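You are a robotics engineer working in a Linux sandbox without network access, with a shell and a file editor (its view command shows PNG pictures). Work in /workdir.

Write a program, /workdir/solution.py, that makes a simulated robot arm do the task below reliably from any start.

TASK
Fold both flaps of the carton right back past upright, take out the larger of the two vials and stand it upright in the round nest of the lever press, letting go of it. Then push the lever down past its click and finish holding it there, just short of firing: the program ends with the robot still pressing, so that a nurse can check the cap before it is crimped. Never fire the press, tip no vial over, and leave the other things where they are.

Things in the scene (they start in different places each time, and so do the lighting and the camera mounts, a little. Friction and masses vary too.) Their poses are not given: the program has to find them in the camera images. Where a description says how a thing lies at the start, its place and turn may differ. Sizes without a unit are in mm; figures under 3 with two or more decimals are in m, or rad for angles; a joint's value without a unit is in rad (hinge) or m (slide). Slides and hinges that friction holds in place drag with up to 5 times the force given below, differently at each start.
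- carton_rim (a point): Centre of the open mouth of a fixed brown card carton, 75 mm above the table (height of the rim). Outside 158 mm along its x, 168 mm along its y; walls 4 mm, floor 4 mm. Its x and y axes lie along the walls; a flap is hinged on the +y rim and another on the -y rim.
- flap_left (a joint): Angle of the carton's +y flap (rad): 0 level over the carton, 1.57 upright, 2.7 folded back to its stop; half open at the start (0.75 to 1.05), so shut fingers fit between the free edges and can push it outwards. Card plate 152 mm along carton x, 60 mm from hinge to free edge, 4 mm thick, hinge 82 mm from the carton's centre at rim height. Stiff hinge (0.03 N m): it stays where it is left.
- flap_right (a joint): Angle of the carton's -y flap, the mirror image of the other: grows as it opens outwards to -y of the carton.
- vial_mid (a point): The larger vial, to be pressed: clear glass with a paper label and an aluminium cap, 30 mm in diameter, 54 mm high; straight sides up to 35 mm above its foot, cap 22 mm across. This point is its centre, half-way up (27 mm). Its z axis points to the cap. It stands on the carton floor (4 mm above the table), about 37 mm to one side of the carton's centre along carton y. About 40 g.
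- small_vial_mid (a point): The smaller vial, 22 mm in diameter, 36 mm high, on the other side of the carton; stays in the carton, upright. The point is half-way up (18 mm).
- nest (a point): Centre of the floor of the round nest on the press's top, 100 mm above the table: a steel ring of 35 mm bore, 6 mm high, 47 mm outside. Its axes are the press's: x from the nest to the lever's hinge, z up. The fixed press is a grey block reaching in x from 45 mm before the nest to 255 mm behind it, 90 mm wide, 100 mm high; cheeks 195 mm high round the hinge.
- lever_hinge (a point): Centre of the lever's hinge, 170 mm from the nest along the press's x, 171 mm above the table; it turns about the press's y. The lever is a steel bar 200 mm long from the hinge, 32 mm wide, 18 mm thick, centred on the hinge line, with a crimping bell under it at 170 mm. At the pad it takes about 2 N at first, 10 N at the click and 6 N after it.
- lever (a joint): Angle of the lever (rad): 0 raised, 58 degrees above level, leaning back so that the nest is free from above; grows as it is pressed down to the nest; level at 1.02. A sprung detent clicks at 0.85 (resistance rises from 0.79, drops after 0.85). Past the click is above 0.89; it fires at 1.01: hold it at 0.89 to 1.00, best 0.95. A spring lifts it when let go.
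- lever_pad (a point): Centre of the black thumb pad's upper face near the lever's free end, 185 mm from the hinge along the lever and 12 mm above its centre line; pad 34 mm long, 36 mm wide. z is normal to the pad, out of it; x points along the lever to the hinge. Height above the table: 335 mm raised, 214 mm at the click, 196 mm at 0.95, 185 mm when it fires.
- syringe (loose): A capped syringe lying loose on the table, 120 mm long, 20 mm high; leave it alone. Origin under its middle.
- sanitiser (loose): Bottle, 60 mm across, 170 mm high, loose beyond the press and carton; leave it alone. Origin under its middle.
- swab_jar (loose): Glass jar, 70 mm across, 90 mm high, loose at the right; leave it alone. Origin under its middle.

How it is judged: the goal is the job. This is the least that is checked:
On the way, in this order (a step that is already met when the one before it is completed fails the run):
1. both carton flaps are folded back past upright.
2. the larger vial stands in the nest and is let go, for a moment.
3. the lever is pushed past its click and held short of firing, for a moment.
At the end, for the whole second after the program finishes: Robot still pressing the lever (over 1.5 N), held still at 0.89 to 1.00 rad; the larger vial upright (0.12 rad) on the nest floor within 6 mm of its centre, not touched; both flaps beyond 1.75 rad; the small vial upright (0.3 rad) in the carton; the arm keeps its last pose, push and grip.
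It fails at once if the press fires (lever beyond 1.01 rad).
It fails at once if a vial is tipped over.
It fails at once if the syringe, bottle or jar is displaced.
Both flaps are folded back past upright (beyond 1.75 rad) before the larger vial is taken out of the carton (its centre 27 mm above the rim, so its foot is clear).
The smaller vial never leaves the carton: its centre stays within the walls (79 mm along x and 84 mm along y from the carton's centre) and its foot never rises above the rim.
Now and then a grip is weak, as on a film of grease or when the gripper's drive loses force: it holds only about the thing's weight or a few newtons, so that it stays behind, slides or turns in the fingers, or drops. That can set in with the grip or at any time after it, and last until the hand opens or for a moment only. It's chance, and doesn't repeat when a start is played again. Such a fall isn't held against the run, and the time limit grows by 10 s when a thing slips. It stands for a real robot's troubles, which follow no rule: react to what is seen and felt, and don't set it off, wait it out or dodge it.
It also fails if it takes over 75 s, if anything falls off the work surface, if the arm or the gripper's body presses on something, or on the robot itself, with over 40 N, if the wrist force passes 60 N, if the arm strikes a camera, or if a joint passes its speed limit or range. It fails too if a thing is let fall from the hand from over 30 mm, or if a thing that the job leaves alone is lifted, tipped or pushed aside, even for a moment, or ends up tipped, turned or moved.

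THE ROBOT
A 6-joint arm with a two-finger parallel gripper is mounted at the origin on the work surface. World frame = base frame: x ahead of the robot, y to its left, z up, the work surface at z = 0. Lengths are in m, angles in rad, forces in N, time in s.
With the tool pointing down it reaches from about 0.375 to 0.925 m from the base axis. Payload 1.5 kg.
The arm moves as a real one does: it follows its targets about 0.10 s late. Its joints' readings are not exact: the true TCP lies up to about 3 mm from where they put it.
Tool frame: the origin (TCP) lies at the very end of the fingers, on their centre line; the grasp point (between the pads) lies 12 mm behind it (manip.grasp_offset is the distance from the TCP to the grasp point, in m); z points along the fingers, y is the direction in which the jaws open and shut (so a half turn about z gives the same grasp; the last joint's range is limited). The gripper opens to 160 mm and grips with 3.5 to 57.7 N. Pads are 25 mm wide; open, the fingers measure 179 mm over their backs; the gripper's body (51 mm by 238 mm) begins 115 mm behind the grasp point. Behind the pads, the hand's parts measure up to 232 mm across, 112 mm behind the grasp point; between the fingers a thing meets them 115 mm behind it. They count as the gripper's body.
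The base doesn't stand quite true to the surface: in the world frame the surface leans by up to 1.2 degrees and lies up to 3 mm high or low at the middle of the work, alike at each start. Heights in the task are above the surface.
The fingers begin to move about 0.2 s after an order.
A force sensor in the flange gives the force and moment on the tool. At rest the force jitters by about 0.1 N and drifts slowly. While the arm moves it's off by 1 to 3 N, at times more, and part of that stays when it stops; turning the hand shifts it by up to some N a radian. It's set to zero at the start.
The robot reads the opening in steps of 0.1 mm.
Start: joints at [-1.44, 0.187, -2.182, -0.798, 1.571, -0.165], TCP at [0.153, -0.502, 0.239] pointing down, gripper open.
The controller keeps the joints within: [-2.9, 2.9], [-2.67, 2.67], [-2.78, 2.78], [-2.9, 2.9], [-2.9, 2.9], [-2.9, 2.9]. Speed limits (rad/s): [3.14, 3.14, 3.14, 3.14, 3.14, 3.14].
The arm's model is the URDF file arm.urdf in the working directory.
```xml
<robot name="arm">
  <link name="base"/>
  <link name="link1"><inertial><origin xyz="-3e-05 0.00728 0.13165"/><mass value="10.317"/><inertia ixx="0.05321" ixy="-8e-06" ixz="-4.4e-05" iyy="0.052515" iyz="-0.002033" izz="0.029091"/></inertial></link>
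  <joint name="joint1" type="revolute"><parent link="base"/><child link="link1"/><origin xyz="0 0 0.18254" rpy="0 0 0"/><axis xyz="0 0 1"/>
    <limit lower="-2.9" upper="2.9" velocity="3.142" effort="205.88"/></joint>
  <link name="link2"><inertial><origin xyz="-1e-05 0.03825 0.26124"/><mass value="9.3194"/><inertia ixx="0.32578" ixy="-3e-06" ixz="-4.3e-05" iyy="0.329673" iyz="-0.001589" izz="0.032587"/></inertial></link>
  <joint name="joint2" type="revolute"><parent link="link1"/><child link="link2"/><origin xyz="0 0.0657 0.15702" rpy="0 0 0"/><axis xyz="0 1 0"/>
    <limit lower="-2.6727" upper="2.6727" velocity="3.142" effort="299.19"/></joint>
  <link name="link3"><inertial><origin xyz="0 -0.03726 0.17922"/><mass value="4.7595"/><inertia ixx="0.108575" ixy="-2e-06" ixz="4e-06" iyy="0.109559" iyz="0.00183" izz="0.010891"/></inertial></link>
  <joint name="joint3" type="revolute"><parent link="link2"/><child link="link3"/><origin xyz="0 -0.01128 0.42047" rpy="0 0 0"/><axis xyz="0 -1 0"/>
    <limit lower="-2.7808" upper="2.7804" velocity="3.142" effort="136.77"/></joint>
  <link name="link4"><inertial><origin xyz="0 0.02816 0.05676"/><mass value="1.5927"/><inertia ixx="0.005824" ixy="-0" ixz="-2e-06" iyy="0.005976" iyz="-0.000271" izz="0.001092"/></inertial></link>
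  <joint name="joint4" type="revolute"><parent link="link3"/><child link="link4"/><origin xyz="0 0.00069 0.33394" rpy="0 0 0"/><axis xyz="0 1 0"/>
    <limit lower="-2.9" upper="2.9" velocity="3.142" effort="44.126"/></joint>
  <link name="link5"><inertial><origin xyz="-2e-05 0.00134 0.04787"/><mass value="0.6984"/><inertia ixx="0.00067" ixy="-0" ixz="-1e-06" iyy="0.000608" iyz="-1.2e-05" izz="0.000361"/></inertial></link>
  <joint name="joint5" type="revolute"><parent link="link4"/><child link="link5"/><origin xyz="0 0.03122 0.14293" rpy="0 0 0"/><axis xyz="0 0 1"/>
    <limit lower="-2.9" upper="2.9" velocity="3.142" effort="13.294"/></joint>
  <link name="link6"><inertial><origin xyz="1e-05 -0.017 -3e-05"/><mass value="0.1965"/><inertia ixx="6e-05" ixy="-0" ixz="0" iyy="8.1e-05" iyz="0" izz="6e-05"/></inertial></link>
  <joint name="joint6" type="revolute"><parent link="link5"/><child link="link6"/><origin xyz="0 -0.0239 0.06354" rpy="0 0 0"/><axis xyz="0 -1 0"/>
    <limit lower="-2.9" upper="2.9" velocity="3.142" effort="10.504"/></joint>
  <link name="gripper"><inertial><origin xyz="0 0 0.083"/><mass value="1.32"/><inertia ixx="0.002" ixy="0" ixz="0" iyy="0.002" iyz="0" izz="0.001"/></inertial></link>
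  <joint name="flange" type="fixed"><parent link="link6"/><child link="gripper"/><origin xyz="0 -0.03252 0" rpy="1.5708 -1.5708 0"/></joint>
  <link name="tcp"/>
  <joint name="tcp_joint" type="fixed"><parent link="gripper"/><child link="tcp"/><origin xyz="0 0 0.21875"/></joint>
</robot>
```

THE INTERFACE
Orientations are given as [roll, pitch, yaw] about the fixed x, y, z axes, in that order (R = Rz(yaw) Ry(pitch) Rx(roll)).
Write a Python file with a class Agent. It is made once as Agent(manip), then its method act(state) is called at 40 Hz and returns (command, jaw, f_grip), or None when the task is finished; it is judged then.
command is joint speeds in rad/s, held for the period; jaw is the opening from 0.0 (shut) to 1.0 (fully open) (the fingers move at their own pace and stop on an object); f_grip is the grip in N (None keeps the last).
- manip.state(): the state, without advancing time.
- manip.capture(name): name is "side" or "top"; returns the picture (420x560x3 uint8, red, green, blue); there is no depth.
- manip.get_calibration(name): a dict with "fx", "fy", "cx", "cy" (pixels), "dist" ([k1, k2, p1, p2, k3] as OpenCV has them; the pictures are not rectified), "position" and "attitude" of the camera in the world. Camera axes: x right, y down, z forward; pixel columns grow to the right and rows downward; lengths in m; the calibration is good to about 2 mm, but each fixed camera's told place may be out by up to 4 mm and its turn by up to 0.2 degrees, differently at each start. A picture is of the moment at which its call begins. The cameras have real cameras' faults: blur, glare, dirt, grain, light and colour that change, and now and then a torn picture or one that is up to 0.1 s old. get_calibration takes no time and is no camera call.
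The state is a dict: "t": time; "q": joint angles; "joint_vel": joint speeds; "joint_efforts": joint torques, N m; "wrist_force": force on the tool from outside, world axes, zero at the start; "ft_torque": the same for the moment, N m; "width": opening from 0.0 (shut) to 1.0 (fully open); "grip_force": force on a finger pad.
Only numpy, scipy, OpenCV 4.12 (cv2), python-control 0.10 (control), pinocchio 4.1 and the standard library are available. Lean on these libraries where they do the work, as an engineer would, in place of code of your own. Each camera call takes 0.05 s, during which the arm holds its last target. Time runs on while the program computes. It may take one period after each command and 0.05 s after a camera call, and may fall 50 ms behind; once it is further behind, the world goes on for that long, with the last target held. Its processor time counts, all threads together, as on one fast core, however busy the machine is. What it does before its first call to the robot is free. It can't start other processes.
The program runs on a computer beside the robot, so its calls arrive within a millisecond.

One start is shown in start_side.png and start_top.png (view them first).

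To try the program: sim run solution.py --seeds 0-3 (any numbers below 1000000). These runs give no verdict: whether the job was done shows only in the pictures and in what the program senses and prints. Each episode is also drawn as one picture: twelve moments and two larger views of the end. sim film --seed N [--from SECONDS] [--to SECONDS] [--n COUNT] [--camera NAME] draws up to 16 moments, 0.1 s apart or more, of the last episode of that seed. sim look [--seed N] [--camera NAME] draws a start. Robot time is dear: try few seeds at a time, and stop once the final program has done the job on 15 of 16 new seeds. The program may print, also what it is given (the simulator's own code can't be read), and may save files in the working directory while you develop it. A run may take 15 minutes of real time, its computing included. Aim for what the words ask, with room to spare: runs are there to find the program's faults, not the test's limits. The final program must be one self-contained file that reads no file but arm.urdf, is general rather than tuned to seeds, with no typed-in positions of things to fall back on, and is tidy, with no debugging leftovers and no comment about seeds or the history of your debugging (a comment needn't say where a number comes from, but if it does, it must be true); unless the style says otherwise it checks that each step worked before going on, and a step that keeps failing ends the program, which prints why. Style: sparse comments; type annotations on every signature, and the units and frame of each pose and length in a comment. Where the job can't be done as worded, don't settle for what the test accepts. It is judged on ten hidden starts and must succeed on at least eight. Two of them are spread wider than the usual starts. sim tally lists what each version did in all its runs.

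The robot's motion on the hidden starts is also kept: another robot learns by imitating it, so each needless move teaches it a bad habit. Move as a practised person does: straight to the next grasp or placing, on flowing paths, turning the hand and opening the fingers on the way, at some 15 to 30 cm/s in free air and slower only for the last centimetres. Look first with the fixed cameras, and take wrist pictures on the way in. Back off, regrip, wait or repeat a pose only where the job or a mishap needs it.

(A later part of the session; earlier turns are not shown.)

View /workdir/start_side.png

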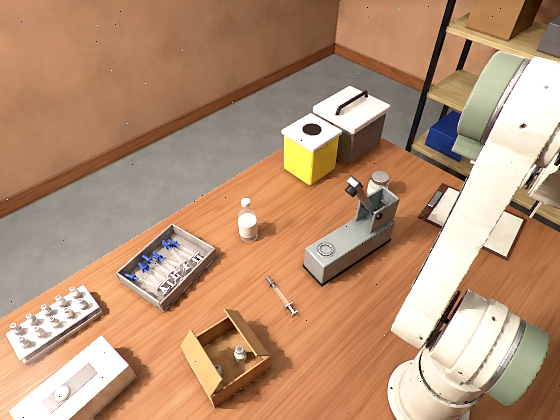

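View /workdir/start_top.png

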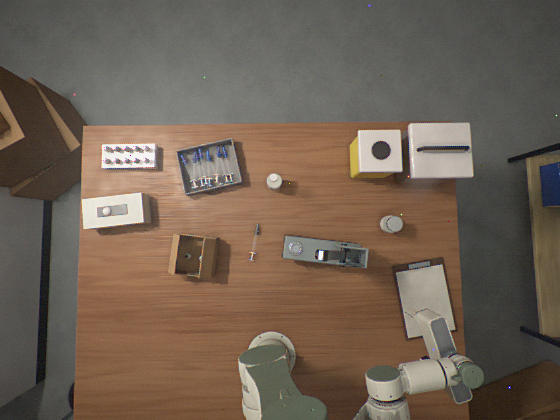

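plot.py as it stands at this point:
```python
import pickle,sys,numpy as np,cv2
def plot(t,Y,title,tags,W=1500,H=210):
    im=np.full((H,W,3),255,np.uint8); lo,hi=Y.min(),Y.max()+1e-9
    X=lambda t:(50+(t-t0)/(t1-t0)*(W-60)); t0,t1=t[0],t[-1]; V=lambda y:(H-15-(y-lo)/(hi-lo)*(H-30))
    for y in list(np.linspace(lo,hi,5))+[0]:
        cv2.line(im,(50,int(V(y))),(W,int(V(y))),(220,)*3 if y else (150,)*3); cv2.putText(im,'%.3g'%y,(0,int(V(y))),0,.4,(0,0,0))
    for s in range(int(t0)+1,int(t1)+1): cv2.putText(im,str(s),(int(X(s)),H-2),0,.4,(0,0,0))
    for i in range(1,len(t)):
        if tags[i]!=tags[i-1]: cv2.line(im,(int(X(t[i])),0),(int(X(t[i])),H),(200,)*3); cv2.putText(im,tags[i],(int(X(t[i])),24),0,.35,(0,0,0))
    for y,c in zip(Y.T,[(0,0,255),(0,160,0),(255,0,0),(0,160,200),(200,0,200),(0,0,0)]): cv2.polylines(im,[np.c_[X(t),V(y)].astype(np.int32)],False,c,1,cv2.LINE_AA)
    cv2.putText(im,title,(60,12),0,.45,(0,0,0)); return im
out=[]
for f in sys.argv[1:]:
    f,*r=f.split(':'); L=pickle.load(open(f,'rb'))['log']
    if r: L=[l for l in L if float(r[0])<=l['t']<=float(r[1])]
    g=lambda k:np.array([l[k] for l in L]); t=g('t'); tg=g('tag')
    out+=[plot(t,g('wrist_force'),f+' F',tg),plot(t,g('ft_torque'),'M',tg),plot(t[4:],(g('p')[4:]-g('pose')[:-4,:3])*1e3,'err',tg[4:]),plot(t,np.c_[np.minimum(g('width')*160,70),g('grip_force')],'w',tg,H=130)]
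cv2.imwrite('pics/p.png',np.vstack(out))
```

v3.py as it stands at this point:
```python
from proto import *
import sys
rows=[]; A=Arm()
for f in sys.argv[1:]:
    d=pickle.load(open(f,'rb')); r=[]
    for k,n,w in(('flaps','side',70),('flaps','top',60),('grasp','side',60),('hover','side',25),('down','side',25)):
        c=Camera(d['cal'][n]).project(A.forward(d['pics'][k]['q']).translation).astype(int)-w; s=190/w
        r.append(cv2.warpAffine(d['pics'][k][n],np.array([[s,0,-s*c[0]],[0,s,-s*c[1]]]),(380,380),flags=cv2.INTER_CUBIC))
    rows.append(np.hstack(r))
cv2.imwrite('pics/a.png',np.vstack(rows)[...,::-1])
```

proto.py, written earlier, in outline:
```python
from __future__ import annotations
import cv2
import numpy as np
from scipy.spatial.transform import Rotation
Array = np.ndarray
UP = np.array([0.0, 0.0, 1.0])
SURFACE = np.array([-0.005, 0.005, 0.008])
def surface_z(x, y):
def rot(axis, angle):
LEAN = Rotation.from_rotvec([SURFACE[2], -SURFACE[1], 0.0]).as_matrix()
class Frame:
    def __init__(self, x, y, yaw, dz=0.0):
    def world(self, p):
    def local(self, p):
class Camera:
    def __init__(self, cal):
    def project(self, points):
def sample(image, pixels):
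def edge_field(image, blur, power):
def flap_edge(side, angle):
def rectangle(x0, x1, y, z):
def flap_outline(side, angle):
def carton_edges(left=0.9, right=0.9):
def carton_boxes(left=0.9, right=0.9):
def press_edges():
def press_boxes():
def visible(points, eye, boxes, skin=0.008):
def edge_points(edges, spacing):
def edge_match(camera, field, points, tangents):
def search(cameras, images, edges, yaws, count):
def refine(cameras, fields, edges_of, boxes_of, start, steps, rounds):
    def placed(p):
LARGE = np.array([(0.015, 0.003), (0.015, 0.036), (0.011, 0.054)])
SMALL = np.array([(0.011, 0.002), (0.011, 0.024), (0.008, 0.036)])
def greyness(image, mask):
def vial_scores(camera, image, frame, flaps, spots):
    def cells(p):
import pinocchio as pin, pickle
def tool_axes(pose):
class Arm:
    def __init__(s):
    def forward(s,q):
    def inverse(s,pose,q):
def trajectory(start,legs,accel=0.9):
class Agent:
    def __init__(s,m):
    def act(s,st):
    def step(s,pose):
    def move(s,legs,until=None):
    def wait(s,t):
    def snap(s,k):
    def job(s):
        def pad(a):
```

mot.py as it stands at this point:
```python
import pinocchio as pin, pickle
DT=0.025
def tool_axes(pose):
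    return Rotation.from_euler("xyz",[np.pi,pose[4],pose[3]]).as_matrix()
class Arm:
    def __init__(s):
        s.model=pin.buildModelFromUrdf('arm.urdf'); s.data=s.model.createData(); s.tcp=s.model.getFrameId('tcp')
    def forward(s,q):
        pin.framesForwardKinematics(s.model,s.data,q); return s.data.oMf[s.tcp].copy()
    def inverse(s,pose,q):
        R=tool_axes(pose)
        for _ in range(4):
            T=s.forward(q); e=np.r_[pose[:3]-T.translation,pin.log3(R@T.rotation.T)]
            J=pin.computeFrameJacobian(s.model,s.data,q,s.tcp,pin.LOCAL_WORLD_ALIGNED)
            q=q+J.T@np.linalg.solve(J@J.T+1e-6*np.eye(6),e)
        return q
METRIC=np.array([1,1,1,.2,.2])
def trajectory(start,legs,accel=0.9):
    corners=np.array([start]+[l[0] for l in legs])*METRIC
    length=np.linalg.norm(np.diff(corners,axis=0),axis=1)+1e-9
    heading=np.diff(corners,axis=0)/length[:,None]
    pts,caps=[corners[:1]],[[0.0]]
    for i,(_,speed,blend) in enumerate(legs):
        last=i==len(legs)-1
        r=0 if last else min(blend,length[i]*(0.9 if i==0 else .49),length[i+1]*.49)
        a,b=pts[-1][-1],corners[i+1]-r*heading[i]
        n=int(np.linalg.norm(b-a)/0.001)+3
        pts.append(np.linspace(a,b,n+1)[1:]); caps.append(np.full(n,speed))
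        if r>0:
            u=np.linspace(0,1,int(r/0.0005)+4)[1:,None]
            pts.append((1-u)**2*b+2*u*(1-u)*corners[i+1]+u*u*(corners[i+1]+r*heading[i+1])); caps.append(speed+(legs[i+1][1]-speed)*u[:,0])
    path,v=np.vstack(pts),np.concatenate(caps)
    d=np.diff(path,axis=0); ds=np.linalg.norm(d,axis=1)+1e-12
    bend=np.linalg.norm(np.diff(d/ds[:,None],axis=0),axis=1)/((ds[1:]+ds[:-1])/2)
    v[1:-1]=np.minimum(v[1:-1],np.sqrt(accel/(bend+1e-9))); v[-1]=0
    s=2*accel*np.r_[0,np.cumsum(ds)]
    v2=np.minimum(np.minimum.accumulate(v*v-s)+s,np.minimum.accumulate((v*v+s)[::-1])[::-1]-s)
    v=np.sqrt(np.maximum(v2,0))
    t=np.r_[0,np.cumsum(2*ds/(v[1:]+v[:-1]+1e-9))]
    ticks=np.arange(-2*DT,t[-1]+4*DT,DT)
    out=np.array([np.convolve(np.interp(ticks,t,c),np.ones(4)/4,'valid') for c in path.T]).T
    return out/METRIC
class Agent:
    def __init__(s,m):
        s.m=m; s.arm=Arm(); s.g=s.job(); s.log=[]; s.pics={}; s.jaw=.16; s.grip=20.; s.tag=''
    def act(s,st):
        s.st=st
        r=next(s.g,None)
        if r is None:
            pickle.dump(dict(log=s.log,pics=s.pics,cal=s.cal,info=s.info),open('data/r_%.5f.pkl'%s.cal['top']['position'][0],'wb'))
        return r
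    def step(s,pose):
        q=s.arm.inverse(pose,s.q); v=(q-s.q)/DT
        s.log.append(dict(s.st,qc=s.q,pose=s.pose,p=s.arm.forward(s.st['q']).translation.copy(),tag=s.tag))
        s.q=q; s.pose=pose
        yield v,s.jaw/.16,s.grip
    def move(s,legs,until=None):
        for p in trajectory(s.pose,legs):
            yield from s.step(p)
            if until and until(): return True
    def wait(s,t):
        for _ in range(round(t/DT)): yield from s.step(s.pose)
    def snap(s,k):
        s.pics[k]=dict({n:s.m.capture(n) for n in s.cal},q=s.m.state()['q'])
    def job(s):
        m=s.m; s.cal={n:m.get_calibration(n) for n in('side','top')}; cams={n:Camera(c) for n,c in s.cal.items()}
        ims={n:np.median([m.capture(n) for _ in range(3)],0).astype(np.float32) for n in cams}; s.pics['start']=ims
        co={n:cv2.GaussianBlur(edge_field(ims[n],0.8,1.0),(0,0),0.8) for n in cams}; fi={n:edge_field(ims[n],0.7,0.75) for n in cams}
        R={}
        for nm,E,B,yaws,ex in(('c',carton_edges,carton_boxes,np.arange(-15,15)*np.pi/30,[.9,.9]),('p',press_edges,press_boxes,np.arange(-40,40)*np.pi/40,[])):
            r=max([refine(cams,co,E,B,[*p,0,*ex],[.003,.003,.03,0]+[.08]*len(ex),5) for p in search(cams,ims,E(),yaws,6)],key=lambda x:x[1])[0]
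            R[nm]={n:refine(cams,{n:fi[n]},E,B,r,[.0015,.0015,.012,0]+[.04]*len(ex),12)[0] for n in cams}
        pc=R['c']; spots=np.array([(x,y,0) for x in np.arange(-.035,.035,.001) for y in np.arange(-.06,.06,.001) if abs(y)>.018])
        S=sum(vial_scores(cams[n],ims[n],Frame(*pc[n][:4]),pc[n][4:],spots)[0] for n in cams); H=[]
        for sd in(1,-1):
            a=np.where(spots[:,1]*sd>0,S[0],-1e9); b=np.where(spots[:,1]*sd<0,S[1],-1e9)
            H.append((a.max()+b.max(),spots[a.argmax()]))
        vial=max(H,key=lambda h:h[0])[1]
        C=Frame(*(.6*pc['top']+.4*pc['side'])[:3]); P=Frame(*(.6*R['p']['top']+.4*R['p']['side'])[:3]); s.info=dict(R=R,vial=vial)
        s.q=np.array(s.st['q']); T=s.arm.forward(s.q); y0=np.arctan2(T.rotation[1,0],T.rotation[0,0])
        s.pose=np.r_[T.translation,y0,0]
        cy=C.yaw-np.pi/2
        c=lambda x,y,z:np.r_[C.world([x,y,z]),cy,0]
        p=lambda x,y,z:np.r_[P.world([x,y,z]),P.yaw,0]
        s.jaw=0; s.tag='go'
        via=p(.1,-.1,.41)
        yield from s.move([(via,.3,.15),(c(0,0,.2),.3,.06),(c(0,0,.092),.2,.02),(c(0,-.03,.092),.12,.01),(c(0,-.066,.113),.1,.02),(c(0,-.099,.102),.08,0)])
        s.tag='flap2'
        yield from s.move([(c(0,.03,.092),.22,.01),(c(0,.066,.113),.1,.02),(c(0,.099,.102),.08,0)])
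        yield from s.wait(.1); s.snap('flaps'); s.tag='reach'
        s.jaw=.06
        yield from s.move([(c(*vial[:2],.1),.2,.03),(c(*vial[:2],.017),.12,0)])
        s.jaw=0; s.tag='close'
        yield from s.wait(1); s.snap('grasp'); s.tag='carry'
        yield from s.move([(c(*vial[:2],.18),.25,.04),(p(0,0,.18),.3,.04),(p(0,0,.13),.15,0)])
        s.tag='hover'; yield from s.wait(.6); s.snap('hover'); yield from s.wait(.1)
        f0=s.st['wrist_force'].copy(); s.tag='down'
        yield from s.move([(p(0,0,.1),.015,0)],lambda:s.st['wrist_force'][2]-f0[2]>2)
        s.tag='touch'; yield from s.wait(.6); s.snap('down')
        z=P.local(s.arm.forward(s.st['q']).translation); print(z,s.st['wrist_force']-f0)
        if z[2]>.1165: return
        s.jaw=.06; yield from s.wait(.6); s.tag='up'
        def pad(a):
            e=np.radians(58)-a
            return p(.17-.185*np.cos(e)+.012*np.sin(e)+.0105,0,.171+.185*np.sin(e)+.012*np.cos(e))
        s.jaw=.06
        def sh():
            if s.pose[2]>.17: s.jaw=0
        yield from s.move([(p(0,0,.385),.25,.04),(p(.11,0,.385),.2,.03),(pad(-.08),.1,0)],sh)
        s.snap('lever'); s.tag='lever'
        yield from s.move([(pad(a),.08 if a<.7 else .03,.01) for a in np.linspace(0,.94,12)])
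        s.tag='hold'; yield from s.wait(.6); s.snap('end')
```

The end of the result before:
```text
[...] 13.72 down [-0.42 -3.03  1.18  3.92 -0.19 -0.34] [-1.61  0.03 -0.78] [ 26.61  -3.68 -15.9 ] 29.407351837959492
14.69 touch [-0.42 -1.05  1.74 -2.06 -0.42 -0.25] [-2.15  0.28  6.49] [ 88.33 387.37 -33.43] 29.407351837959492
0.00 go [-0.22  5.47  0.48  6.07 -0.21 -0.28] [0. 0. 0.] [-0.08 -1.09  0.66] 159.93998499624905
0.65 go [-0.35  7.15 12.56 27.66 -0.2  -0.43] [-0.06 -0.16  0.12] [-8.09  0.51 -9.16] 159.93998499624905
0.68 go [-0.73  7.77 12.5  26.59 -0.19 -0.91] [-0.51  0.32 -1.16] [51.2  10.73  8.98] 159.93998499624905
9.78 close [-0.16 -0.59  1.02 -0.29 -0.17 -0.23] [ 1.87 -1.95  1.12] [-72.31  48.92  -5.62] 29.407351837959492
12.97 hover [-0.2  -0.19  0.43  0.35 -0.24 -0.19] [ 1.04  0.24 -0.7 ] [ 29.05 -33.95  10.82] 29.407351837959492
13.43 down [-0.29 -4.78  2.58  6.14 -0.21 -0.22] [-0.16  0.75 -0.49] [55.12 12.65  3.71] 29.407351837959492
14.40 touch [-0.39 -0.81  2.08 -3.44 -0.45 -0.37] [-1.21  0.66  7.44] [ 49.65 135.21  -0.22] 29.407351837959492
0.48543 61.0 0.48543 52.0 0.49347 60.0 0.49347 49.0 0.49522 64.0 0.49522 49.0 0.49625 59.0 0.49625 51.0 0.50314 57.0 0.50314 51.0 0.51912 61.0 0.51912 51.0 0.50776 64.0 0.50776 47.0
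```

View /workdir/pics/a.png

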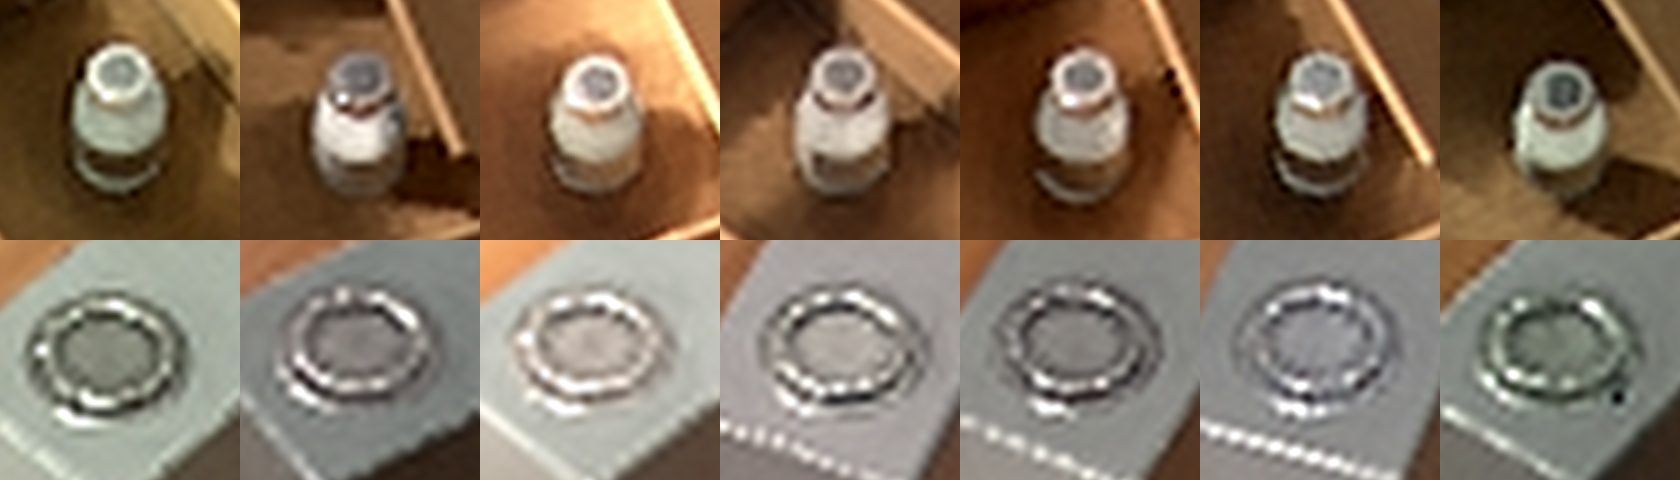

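```bash
cd /workdir; python3 - <<'E'
import pickle,glob,numpy as np
q0=np.array([-1.44, 0.187, -2.182, -0.798, 1.571, -0.165])
for f in glob.glob('data/r_*'): print(((pickle.load(open(f,'rb'))['log'][1]['q']-q0)*1e3).round(2))
s=open('mot.py').read()
a=s.index("        s.q=np.array(s.st['q'])"); b=s.index("        s.jaw=.06; yield from s.wait(.6); s.tag='up'")
s=s[:a]+'''        s.st=m.state(); s.q=np.array([-1.44, 0.187, -2.182, -0.798, 1.571, -0.165]); T=s.arm.forward(s.q); y0=np.arctan2(T.rotation[1,0],T.rotation[0,0])
        s.pose=np.r_[T.translation,y0,0]
        cy=C.yaw-np.pi/2; e=P.origin-cams['side'].eye
        py=np.clip(np.arctan2(e[1],e[0]),P.yaw-.45,P.yaw+.45); gy=np.clip(py,cy-.45,cy+.45)
        c=lambda x,y,z,w=cy:np.r_[C.world([x,y,z]),w,0]
        p=lambda x,y,z,w=P.yaw:np.r_[P.world([x,y,z]),w,0]
        s.jaw=0; s.tag='go'; s.grip=30.
        via=p(.1,-.1,.41)
        sweep=lambda k:[(c(0,k*.045,.106),.12,.015),(c(0,k*.068,.113),.12,.02),(c(0,k*.099,.102),.1,0)]
        yield from s.move([(via,.3,.15),(c(0,0,.2),.3,.06),(c(0,0,.08),.2,.01),(c(0,-.016,.08),.12,.008)]+sweep(-1))
        s.tag='flap2'
        yield from s.move([(c(0,.014,.078),.22,.012)]+sweep(1))
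        yield from s.wait(.1); s.snap('flaps'); s.tag='reach'
        s.jaw=.056
        yield from s.move([(c(*vial[:2],.1,gy),.2,.03),(c(*vial[:2],.018,gy),.12,0)])
        s.jaw=0; s.tag='close'
        yield from s.wait(.6); s.snap('grasp'); s.tag='carry'
        yield from s.move([(c(*vial[:2],.18,gy),.25,.04),(p(0,0,.18,py),.3,.04),(p(0,0,.132,py),.15,0)])
        s.tag='hover'; yield from s.wait(.3); s.snap('hover'); s.snap('hover2'); yield from s.wait(.1)
        f0=s.st['wrist_force'].copy(); m0=s.st['ft_torque'].copy(); s.tag='down'
        fz=lambda:s.st['wrist_force'][2]-f0[2]
        here=lambda:P.local(s.arm.forward(s.st['q']).translation)
        lat=lambda:np.linalg.norm((s.st['ft_torque']-m0)[:2])/.23
        yield from s.move([(p(0,0,.1,py),.015,0)],lambda:fz()>2)
        s.tag='touch'; yield from s.wait(.4); h0=here(); print('touch',h0,fz()); s.tag='spiral'
        base=s.pose.copy(); th=0; z=base[2]
        for i in range(400):
            r=.003*th/6.283; th+=.018*DT/np.hypot(r,.001); z+=np.clip((fz()-3)*.002,-.01,.01)*DT
            yield from s.step(np.r_[base[0]+r*np.cos(th),base[1]+r*np.sin(th),z,base[3:]])
            if here()[2]<h0[2]-.003 or lat()>7 or r>.012: break
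        print('spiral',i,r,here(),lat())
        if r>.012: return
        s.tag='probe'; o=here()
        yield from s.move([(p(*o,py),.02,0)]); yield from s.wait(.2)
        yield from s.move([(p(*o[:2],.1,py),.008,0)],lambda:fz()>2.5); o[2]=here()[2]+.002
        yield from s.move([(p(*o,py),.02,0)]); yield from s.wait(.2)
        for ax in(0,1,0):
            w=[]
            for sg in(1,-1):
                t=o.copy(); t[ax]+=sg*.009; u=sg*P.axes[:,ax]
                yield from s.move([(p(*t,py),.008,0)],lambda:np.cross(UP,s.st['ft_torque']-m0)@u/.23<-1.5)
                w.append(here()[ax])
            o[ax]=np.mean(w); print('wall',np.round(w,4))
            yield from s.move([(p(*o,py),.02,0)]); yield from s.wait(.1)
        yield from s.move([(p(*o[:2],.1,py),.004,0)],lambda:fz()>2)
        s.info.update(true=P.world([*o[:2],here()[2]])); print('true',P.local(s.info['true']),s.info['true']); s.snap('down')
'''+s[b:].replace("(p(0,0,.385),.25,.04)","(p(0,0,.18,py),.2,.02),(p(0,0,.385),.25,.04)")
open('mot.py','w').write(s)
E
cat vis.py mot.py > proto.py; sim run proto.py --seeds 0-3; python3 plot.py data/r_0.48818.pkl:4:99 data/r_0.50314.pkl:4:99; python3 v3.py data/r_*
```

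View /workdir/pics/p.png

View /workdir/pics/a.png

```text
[-0.21  5.44  0.55  6.09 -0.22 -0.21]
[-0.18  5.49  0.56  6.05 -0.21 -0.22]
seed 0: ran (30.9 s, 0.33 s of it while the program computed)
  peaks (forces smoothed over 0.04 s; joint_speed as a share of its limit): {'wrist_N': 25.61, 'joint_speed': 0.34}
  printed:
    touch [-2.52846154e-04 -1.36214733e-05  1.18951580e-01] 0.06202270595333914
    spiral 21 0.0026574831423166966 [ 0.00043726 -0.00032694  0.11595023] 13.520735912238802
    wall [ 0.0004 -0.0046]
    wall [ 0.0008 -0.0044]
    wall [ 0.0003 -0.0051]
    true [-0.00238037 -0.00179067  0.11584757] [ 0.45916142 -0.1093163   0.112274  ]
seed 1: ran (33.37 s, 0.35 s of it while the program computed)
  peaks (forces smoothed over 0.04 s; joint_speed as a share of its limit): {'wrist_N': 13.77, 'joint_speed': 0.27}
  printed:
    touch [0.00073714 0.00174752 0.11461929] 6.164647284869019
    spiral 39 0.0038100821854962787 [-0.00016664  0.00064676  0.11485766] 7.15317420352998
    wall [0.0056 0.0001]
    wall [ 0.0033 -0.0021]
    wall [0.0056 0.0001]
    true [0.00286698 0.00061725 0.11468849] [ 0.62610897 -0.09498326  0.11206427]
seed 2: ran (35.09 s, 0.34 s of it while the program computed)
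  peaks (forces smoothed over 0.04 s; joint_speed as a share of its limit): {'wrist_N': 15.07, 'joint_speed': 0.31}
  printed:
    touch [0.00056632 0.00166396 0.12081722] 6.167008538730535
    spiral 151 0.007878942391140176 [ 0.00244125 -0.00713402  0.11771742] 8.224526195851128
    wall [ 0.0023 -0.0012]
    wall [-0.0065 -0.0118]
    wall [ 0.0024 -0.0029]
    true [-0.00025282 -0.00913446  0.11497004] [ 0.6048799  -0.0845188   0.11232341]
seed 3: ran (40.23 s, 0.33 s of it while the program computed)
  peaks (forces smoothed over 0.04 s; joint_speed as a share of its limit): {'wrist_N': 16.38, 'joint_speed': 0.32}
  printed:
    touch [0.00036973 0.00039139 0.1188121 ] 1.7774573443124526
    spiral 80 0.005641686218000585 [0.00646299 0.00237599 0.11580948] 0.3360767797978606
    wall [ 0.0155 -0.0021]
    wall [ 0.0113 -0.0062]
    wall [ 0.0158 -0.0018]
    true [0.00698964 0.00254936 0.11584641] [ 0.58509415 -0.07999251  0.1131371 ]
seed 0 drawn, picture: /workdir/pics/film_26_0.png
seed 1 drawn, picture: /workdir/pics/film_26_1.png
seed 2 drawn, picture: /workdir/pics/film_26_2.png
seed 3 drawn, picture: /workdir/pics/film_26_3.png
4 run
```

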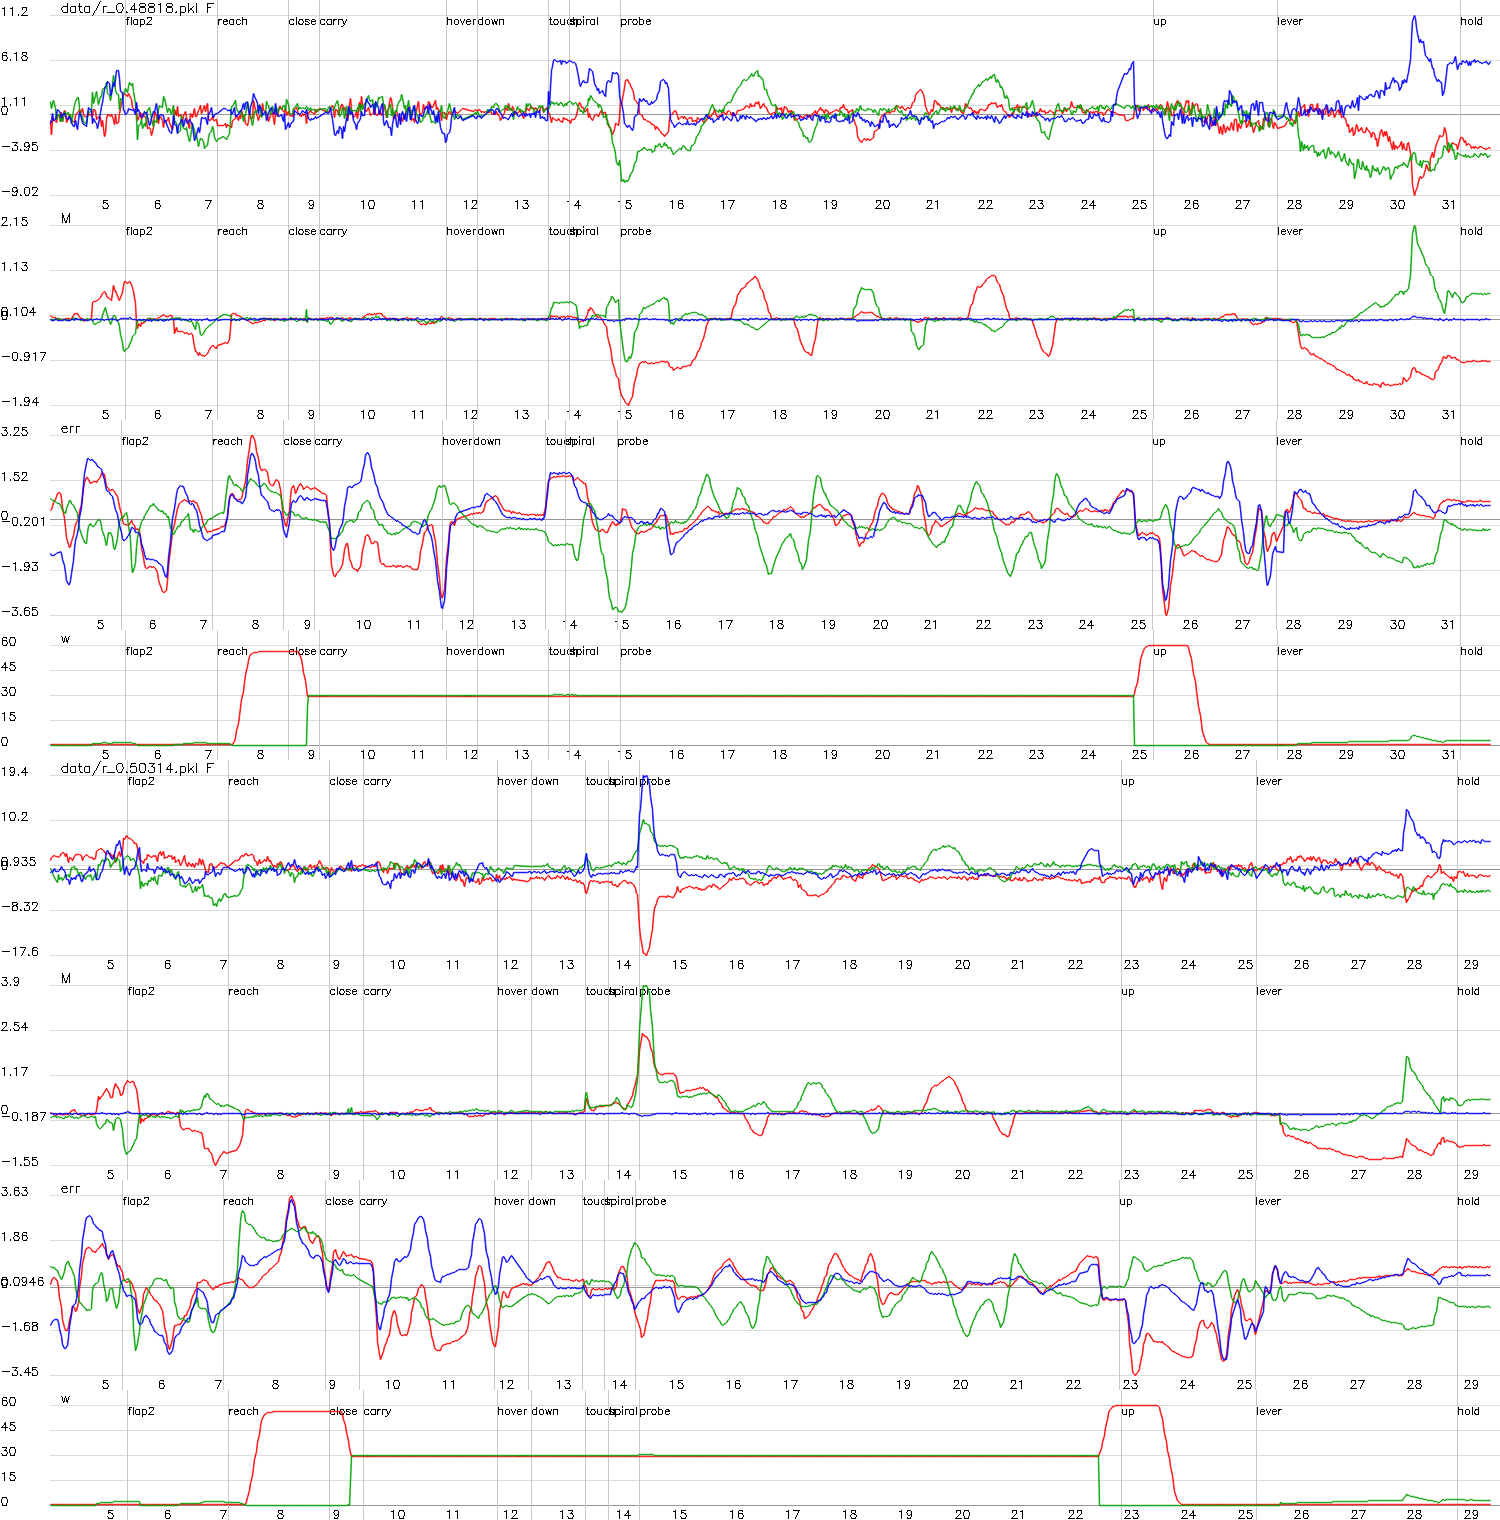

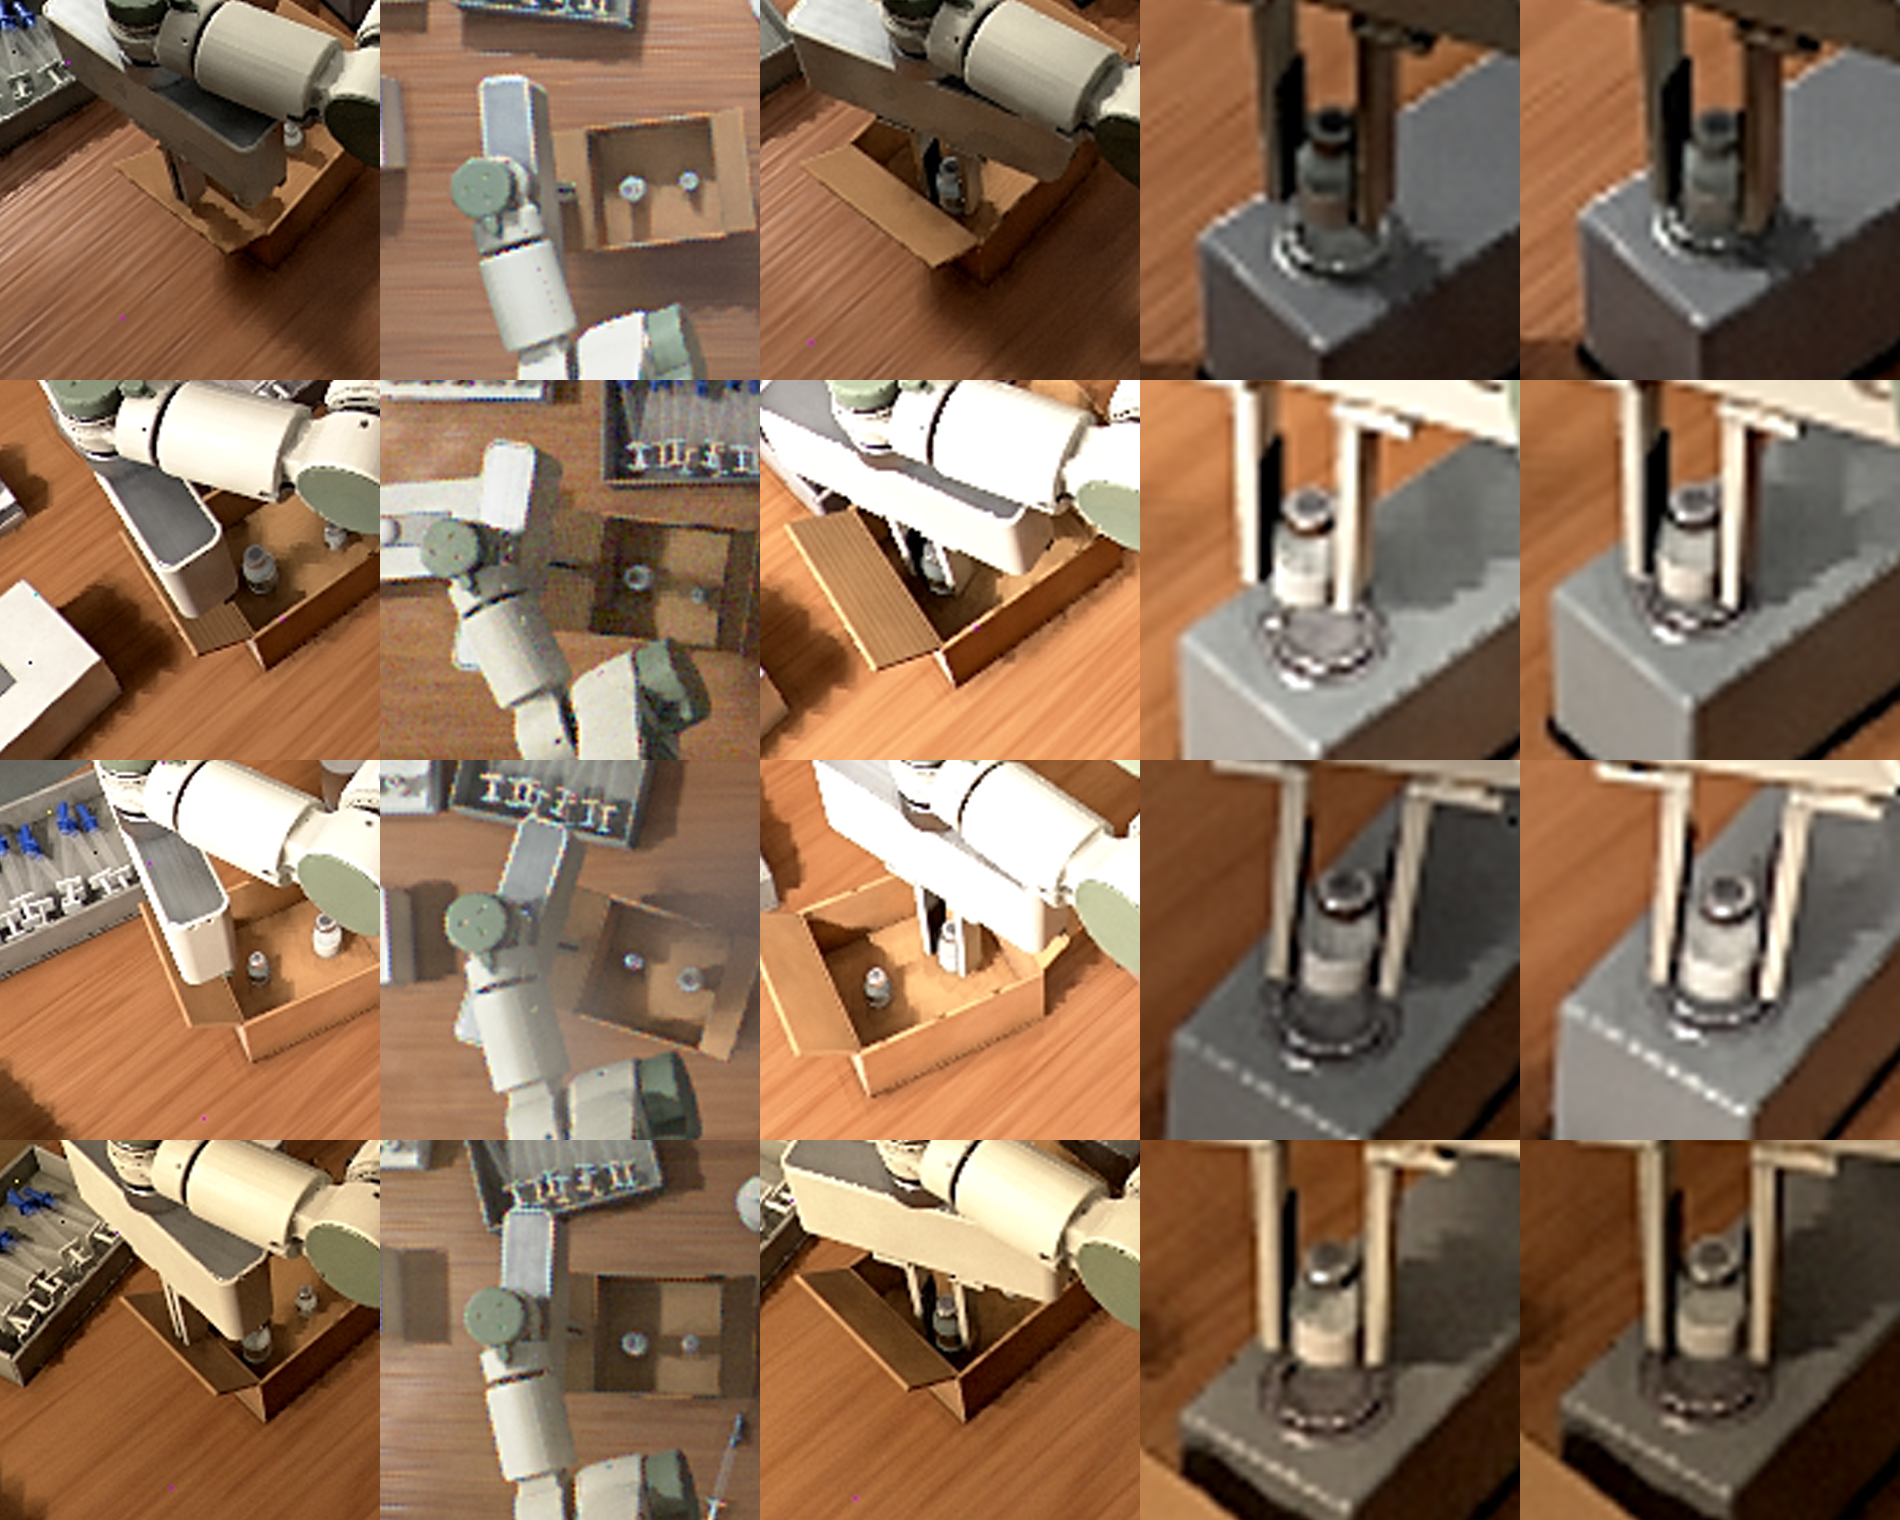

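```bash
cd /workdir; python3 plot.py data/r_0.51113.pkl:11:22 data/r_0.49786.pkl:12:22
cat > t5.py <<'E'
from proto import *
import glob,time
np.set_printoptions(precision=1,suppress=True,linewidth=200)
def arc(r,z,a0,a1,n):
    a=np.linspace(a0,a1,n,endpoint=False)+(a1-a0)/n/2
    return np.c_[r*np.cos(a),r*np.sin(a),np.full(n,z)],np.c_[-np.sin(a),np.cos(a),0*a]
def flat(cam,im,c,half,step=.0005):
    w=c-cam.eye; w[2]=0; w/=np.linalg.norm(w); r=np.cross(w,UP)
    g=np.arange(-half,half+1)*step; X,Y=np.meshgrid(g,g)
    G=c+X[...,None]*r-Y[...,None]*w
    return cv2.remap(im.astype(np.float32),cam.project(G).astype(np.float32),None,cv2.INTER_CUBIC),G
def circ(cam,im,c,prof,R,reach):
    n=round(R/.0005); f,G=flat(cam,im,c,n+reach)
    g=np.arange(-n,n+1)*.5; r=np.hypot(*np.meshgrid(g,g))
    T=np.interp(r,*prof).astype(np.float32); M=(r<=R*1e3).astype(np.float32)
    s=cv2.matchTemplate(np.log(f.mean(2).clip(0)+15),T,cv2.TM_CCOEFF_NORMED,mask=M)
    j,i=np.unravel_index(s.argmax(),s.shape); return G[j+n,i+n],s.max()
A=Arm(); rows=[]
if __name__=='__main__':
  for f in sorted(glob.glob('data/r_*')):
    d=pickle.load(open(f,'rb')); cam=Camera(d['cal']['side']); P=Frame(*d['info']['R']['p']['side'][:4]); true=d['info']['true']
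    c=P.world([0,0,.105]); ring,sc=circ(cam,d['pics']['start']['side'],c,([0,13,16.5,20.5,24.5,28],[0,0,-.6,1,-.6,0]),.028,10)
    row=[flat(cam,d['pics']['start']['side'],ring,100)[0]]
    print(f,'ring-edge',(ring-c)*1e3,sc)
    for k in('hover','hover2','down'):
        p=A.forward(d['pics'][k]['q']).translation; c0=p+UP*(.054-.015)
        cap,s=circ(cam,d['pics'][k]['side'],c0,([0,4.5,8,10,13],[-.7,-.7,1,1,0]),.013,26)
        print('  ',k,(cap-c0)*1e3,'%.2f'%s,'err',(p+ring-cap-true)[:2]*1e3,(p+c-cap-true)[:2]*1e3)
        row.append(flat(cam,d['pics'][k]['side'],cap,100)[0])
    for r in row: r[100,100]=(255,0,0)
    rows.append(np.hstack(row))
  cv2.imwrite('pics/a.png',cv2.resize(np.vstack(rows).clip(0,255).astype(np.uint8)[...,::-1],None,fx=1.5,fy=1.5))
E
python3 t5.py
```

View /workdir/pics/p.png

View /workdir/pics/a.png

```text
data/r_0.48818.pkl ring-edge [ 0.7 -0.   0. ] 0.5127325
   hover [ 0.3 -2.5  0. ] 0.64 err [0.5 1.3] [-0.2  1.3]
   hover2 [ 0.3 -2.5  0. ] 0.64 err [0.5 1.3] [-0.2  1.3]
   down [-16.3   0.9   0. ] 0.47 err [17.1 -2.1] [16.4 -2.1]
data/r_0.49786.pkl ring-edge [1.8 2.5 0. ] 0.43053818
   hover [-4.5  8.9  0. ] 0.57 err [13.8 -4.7] [12.  -7.1]
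   hover2 [-4.5  8.9  0. ] 0.53 err [13.8 -4.7] [12.  -7.1]
   down [-4.8  8.6  0. ] 0.49 err [14.1 -4.3] [12.3 -6.8]
data/r_0.50314.pkl ring-edge [1.2 2.7 0. ] 0.54045224
   hover [0.4 0.3 0. ] 0.62 err [-0.2  0.2] [-1.4 -2.4]
   hover2 [ 1.3 -0.9  0. ] 0.68 err [-1.1  1.5] [-2.3 -1.2]
   down [ 0.7 -0.1  0. ] 0.74 err [-0.5  0.6] [-1.7 -2. ]
data/r_0.51113.pkl ring-edge [0.8 4.9 0. ] 0.4776864
   hover [-10.3  -1.6   0. ] 0.51 err [ 7.  11.6] [6.2 6.6]
   hover2 [ 5.6 -4.4  0. ] 0.51 err [-8.8 14.4] [-9.6  9.5]
   down [ 4.9 -3.6  0. ] 0.56 err [-8.1 13.7] [-8.9  8.7]
```

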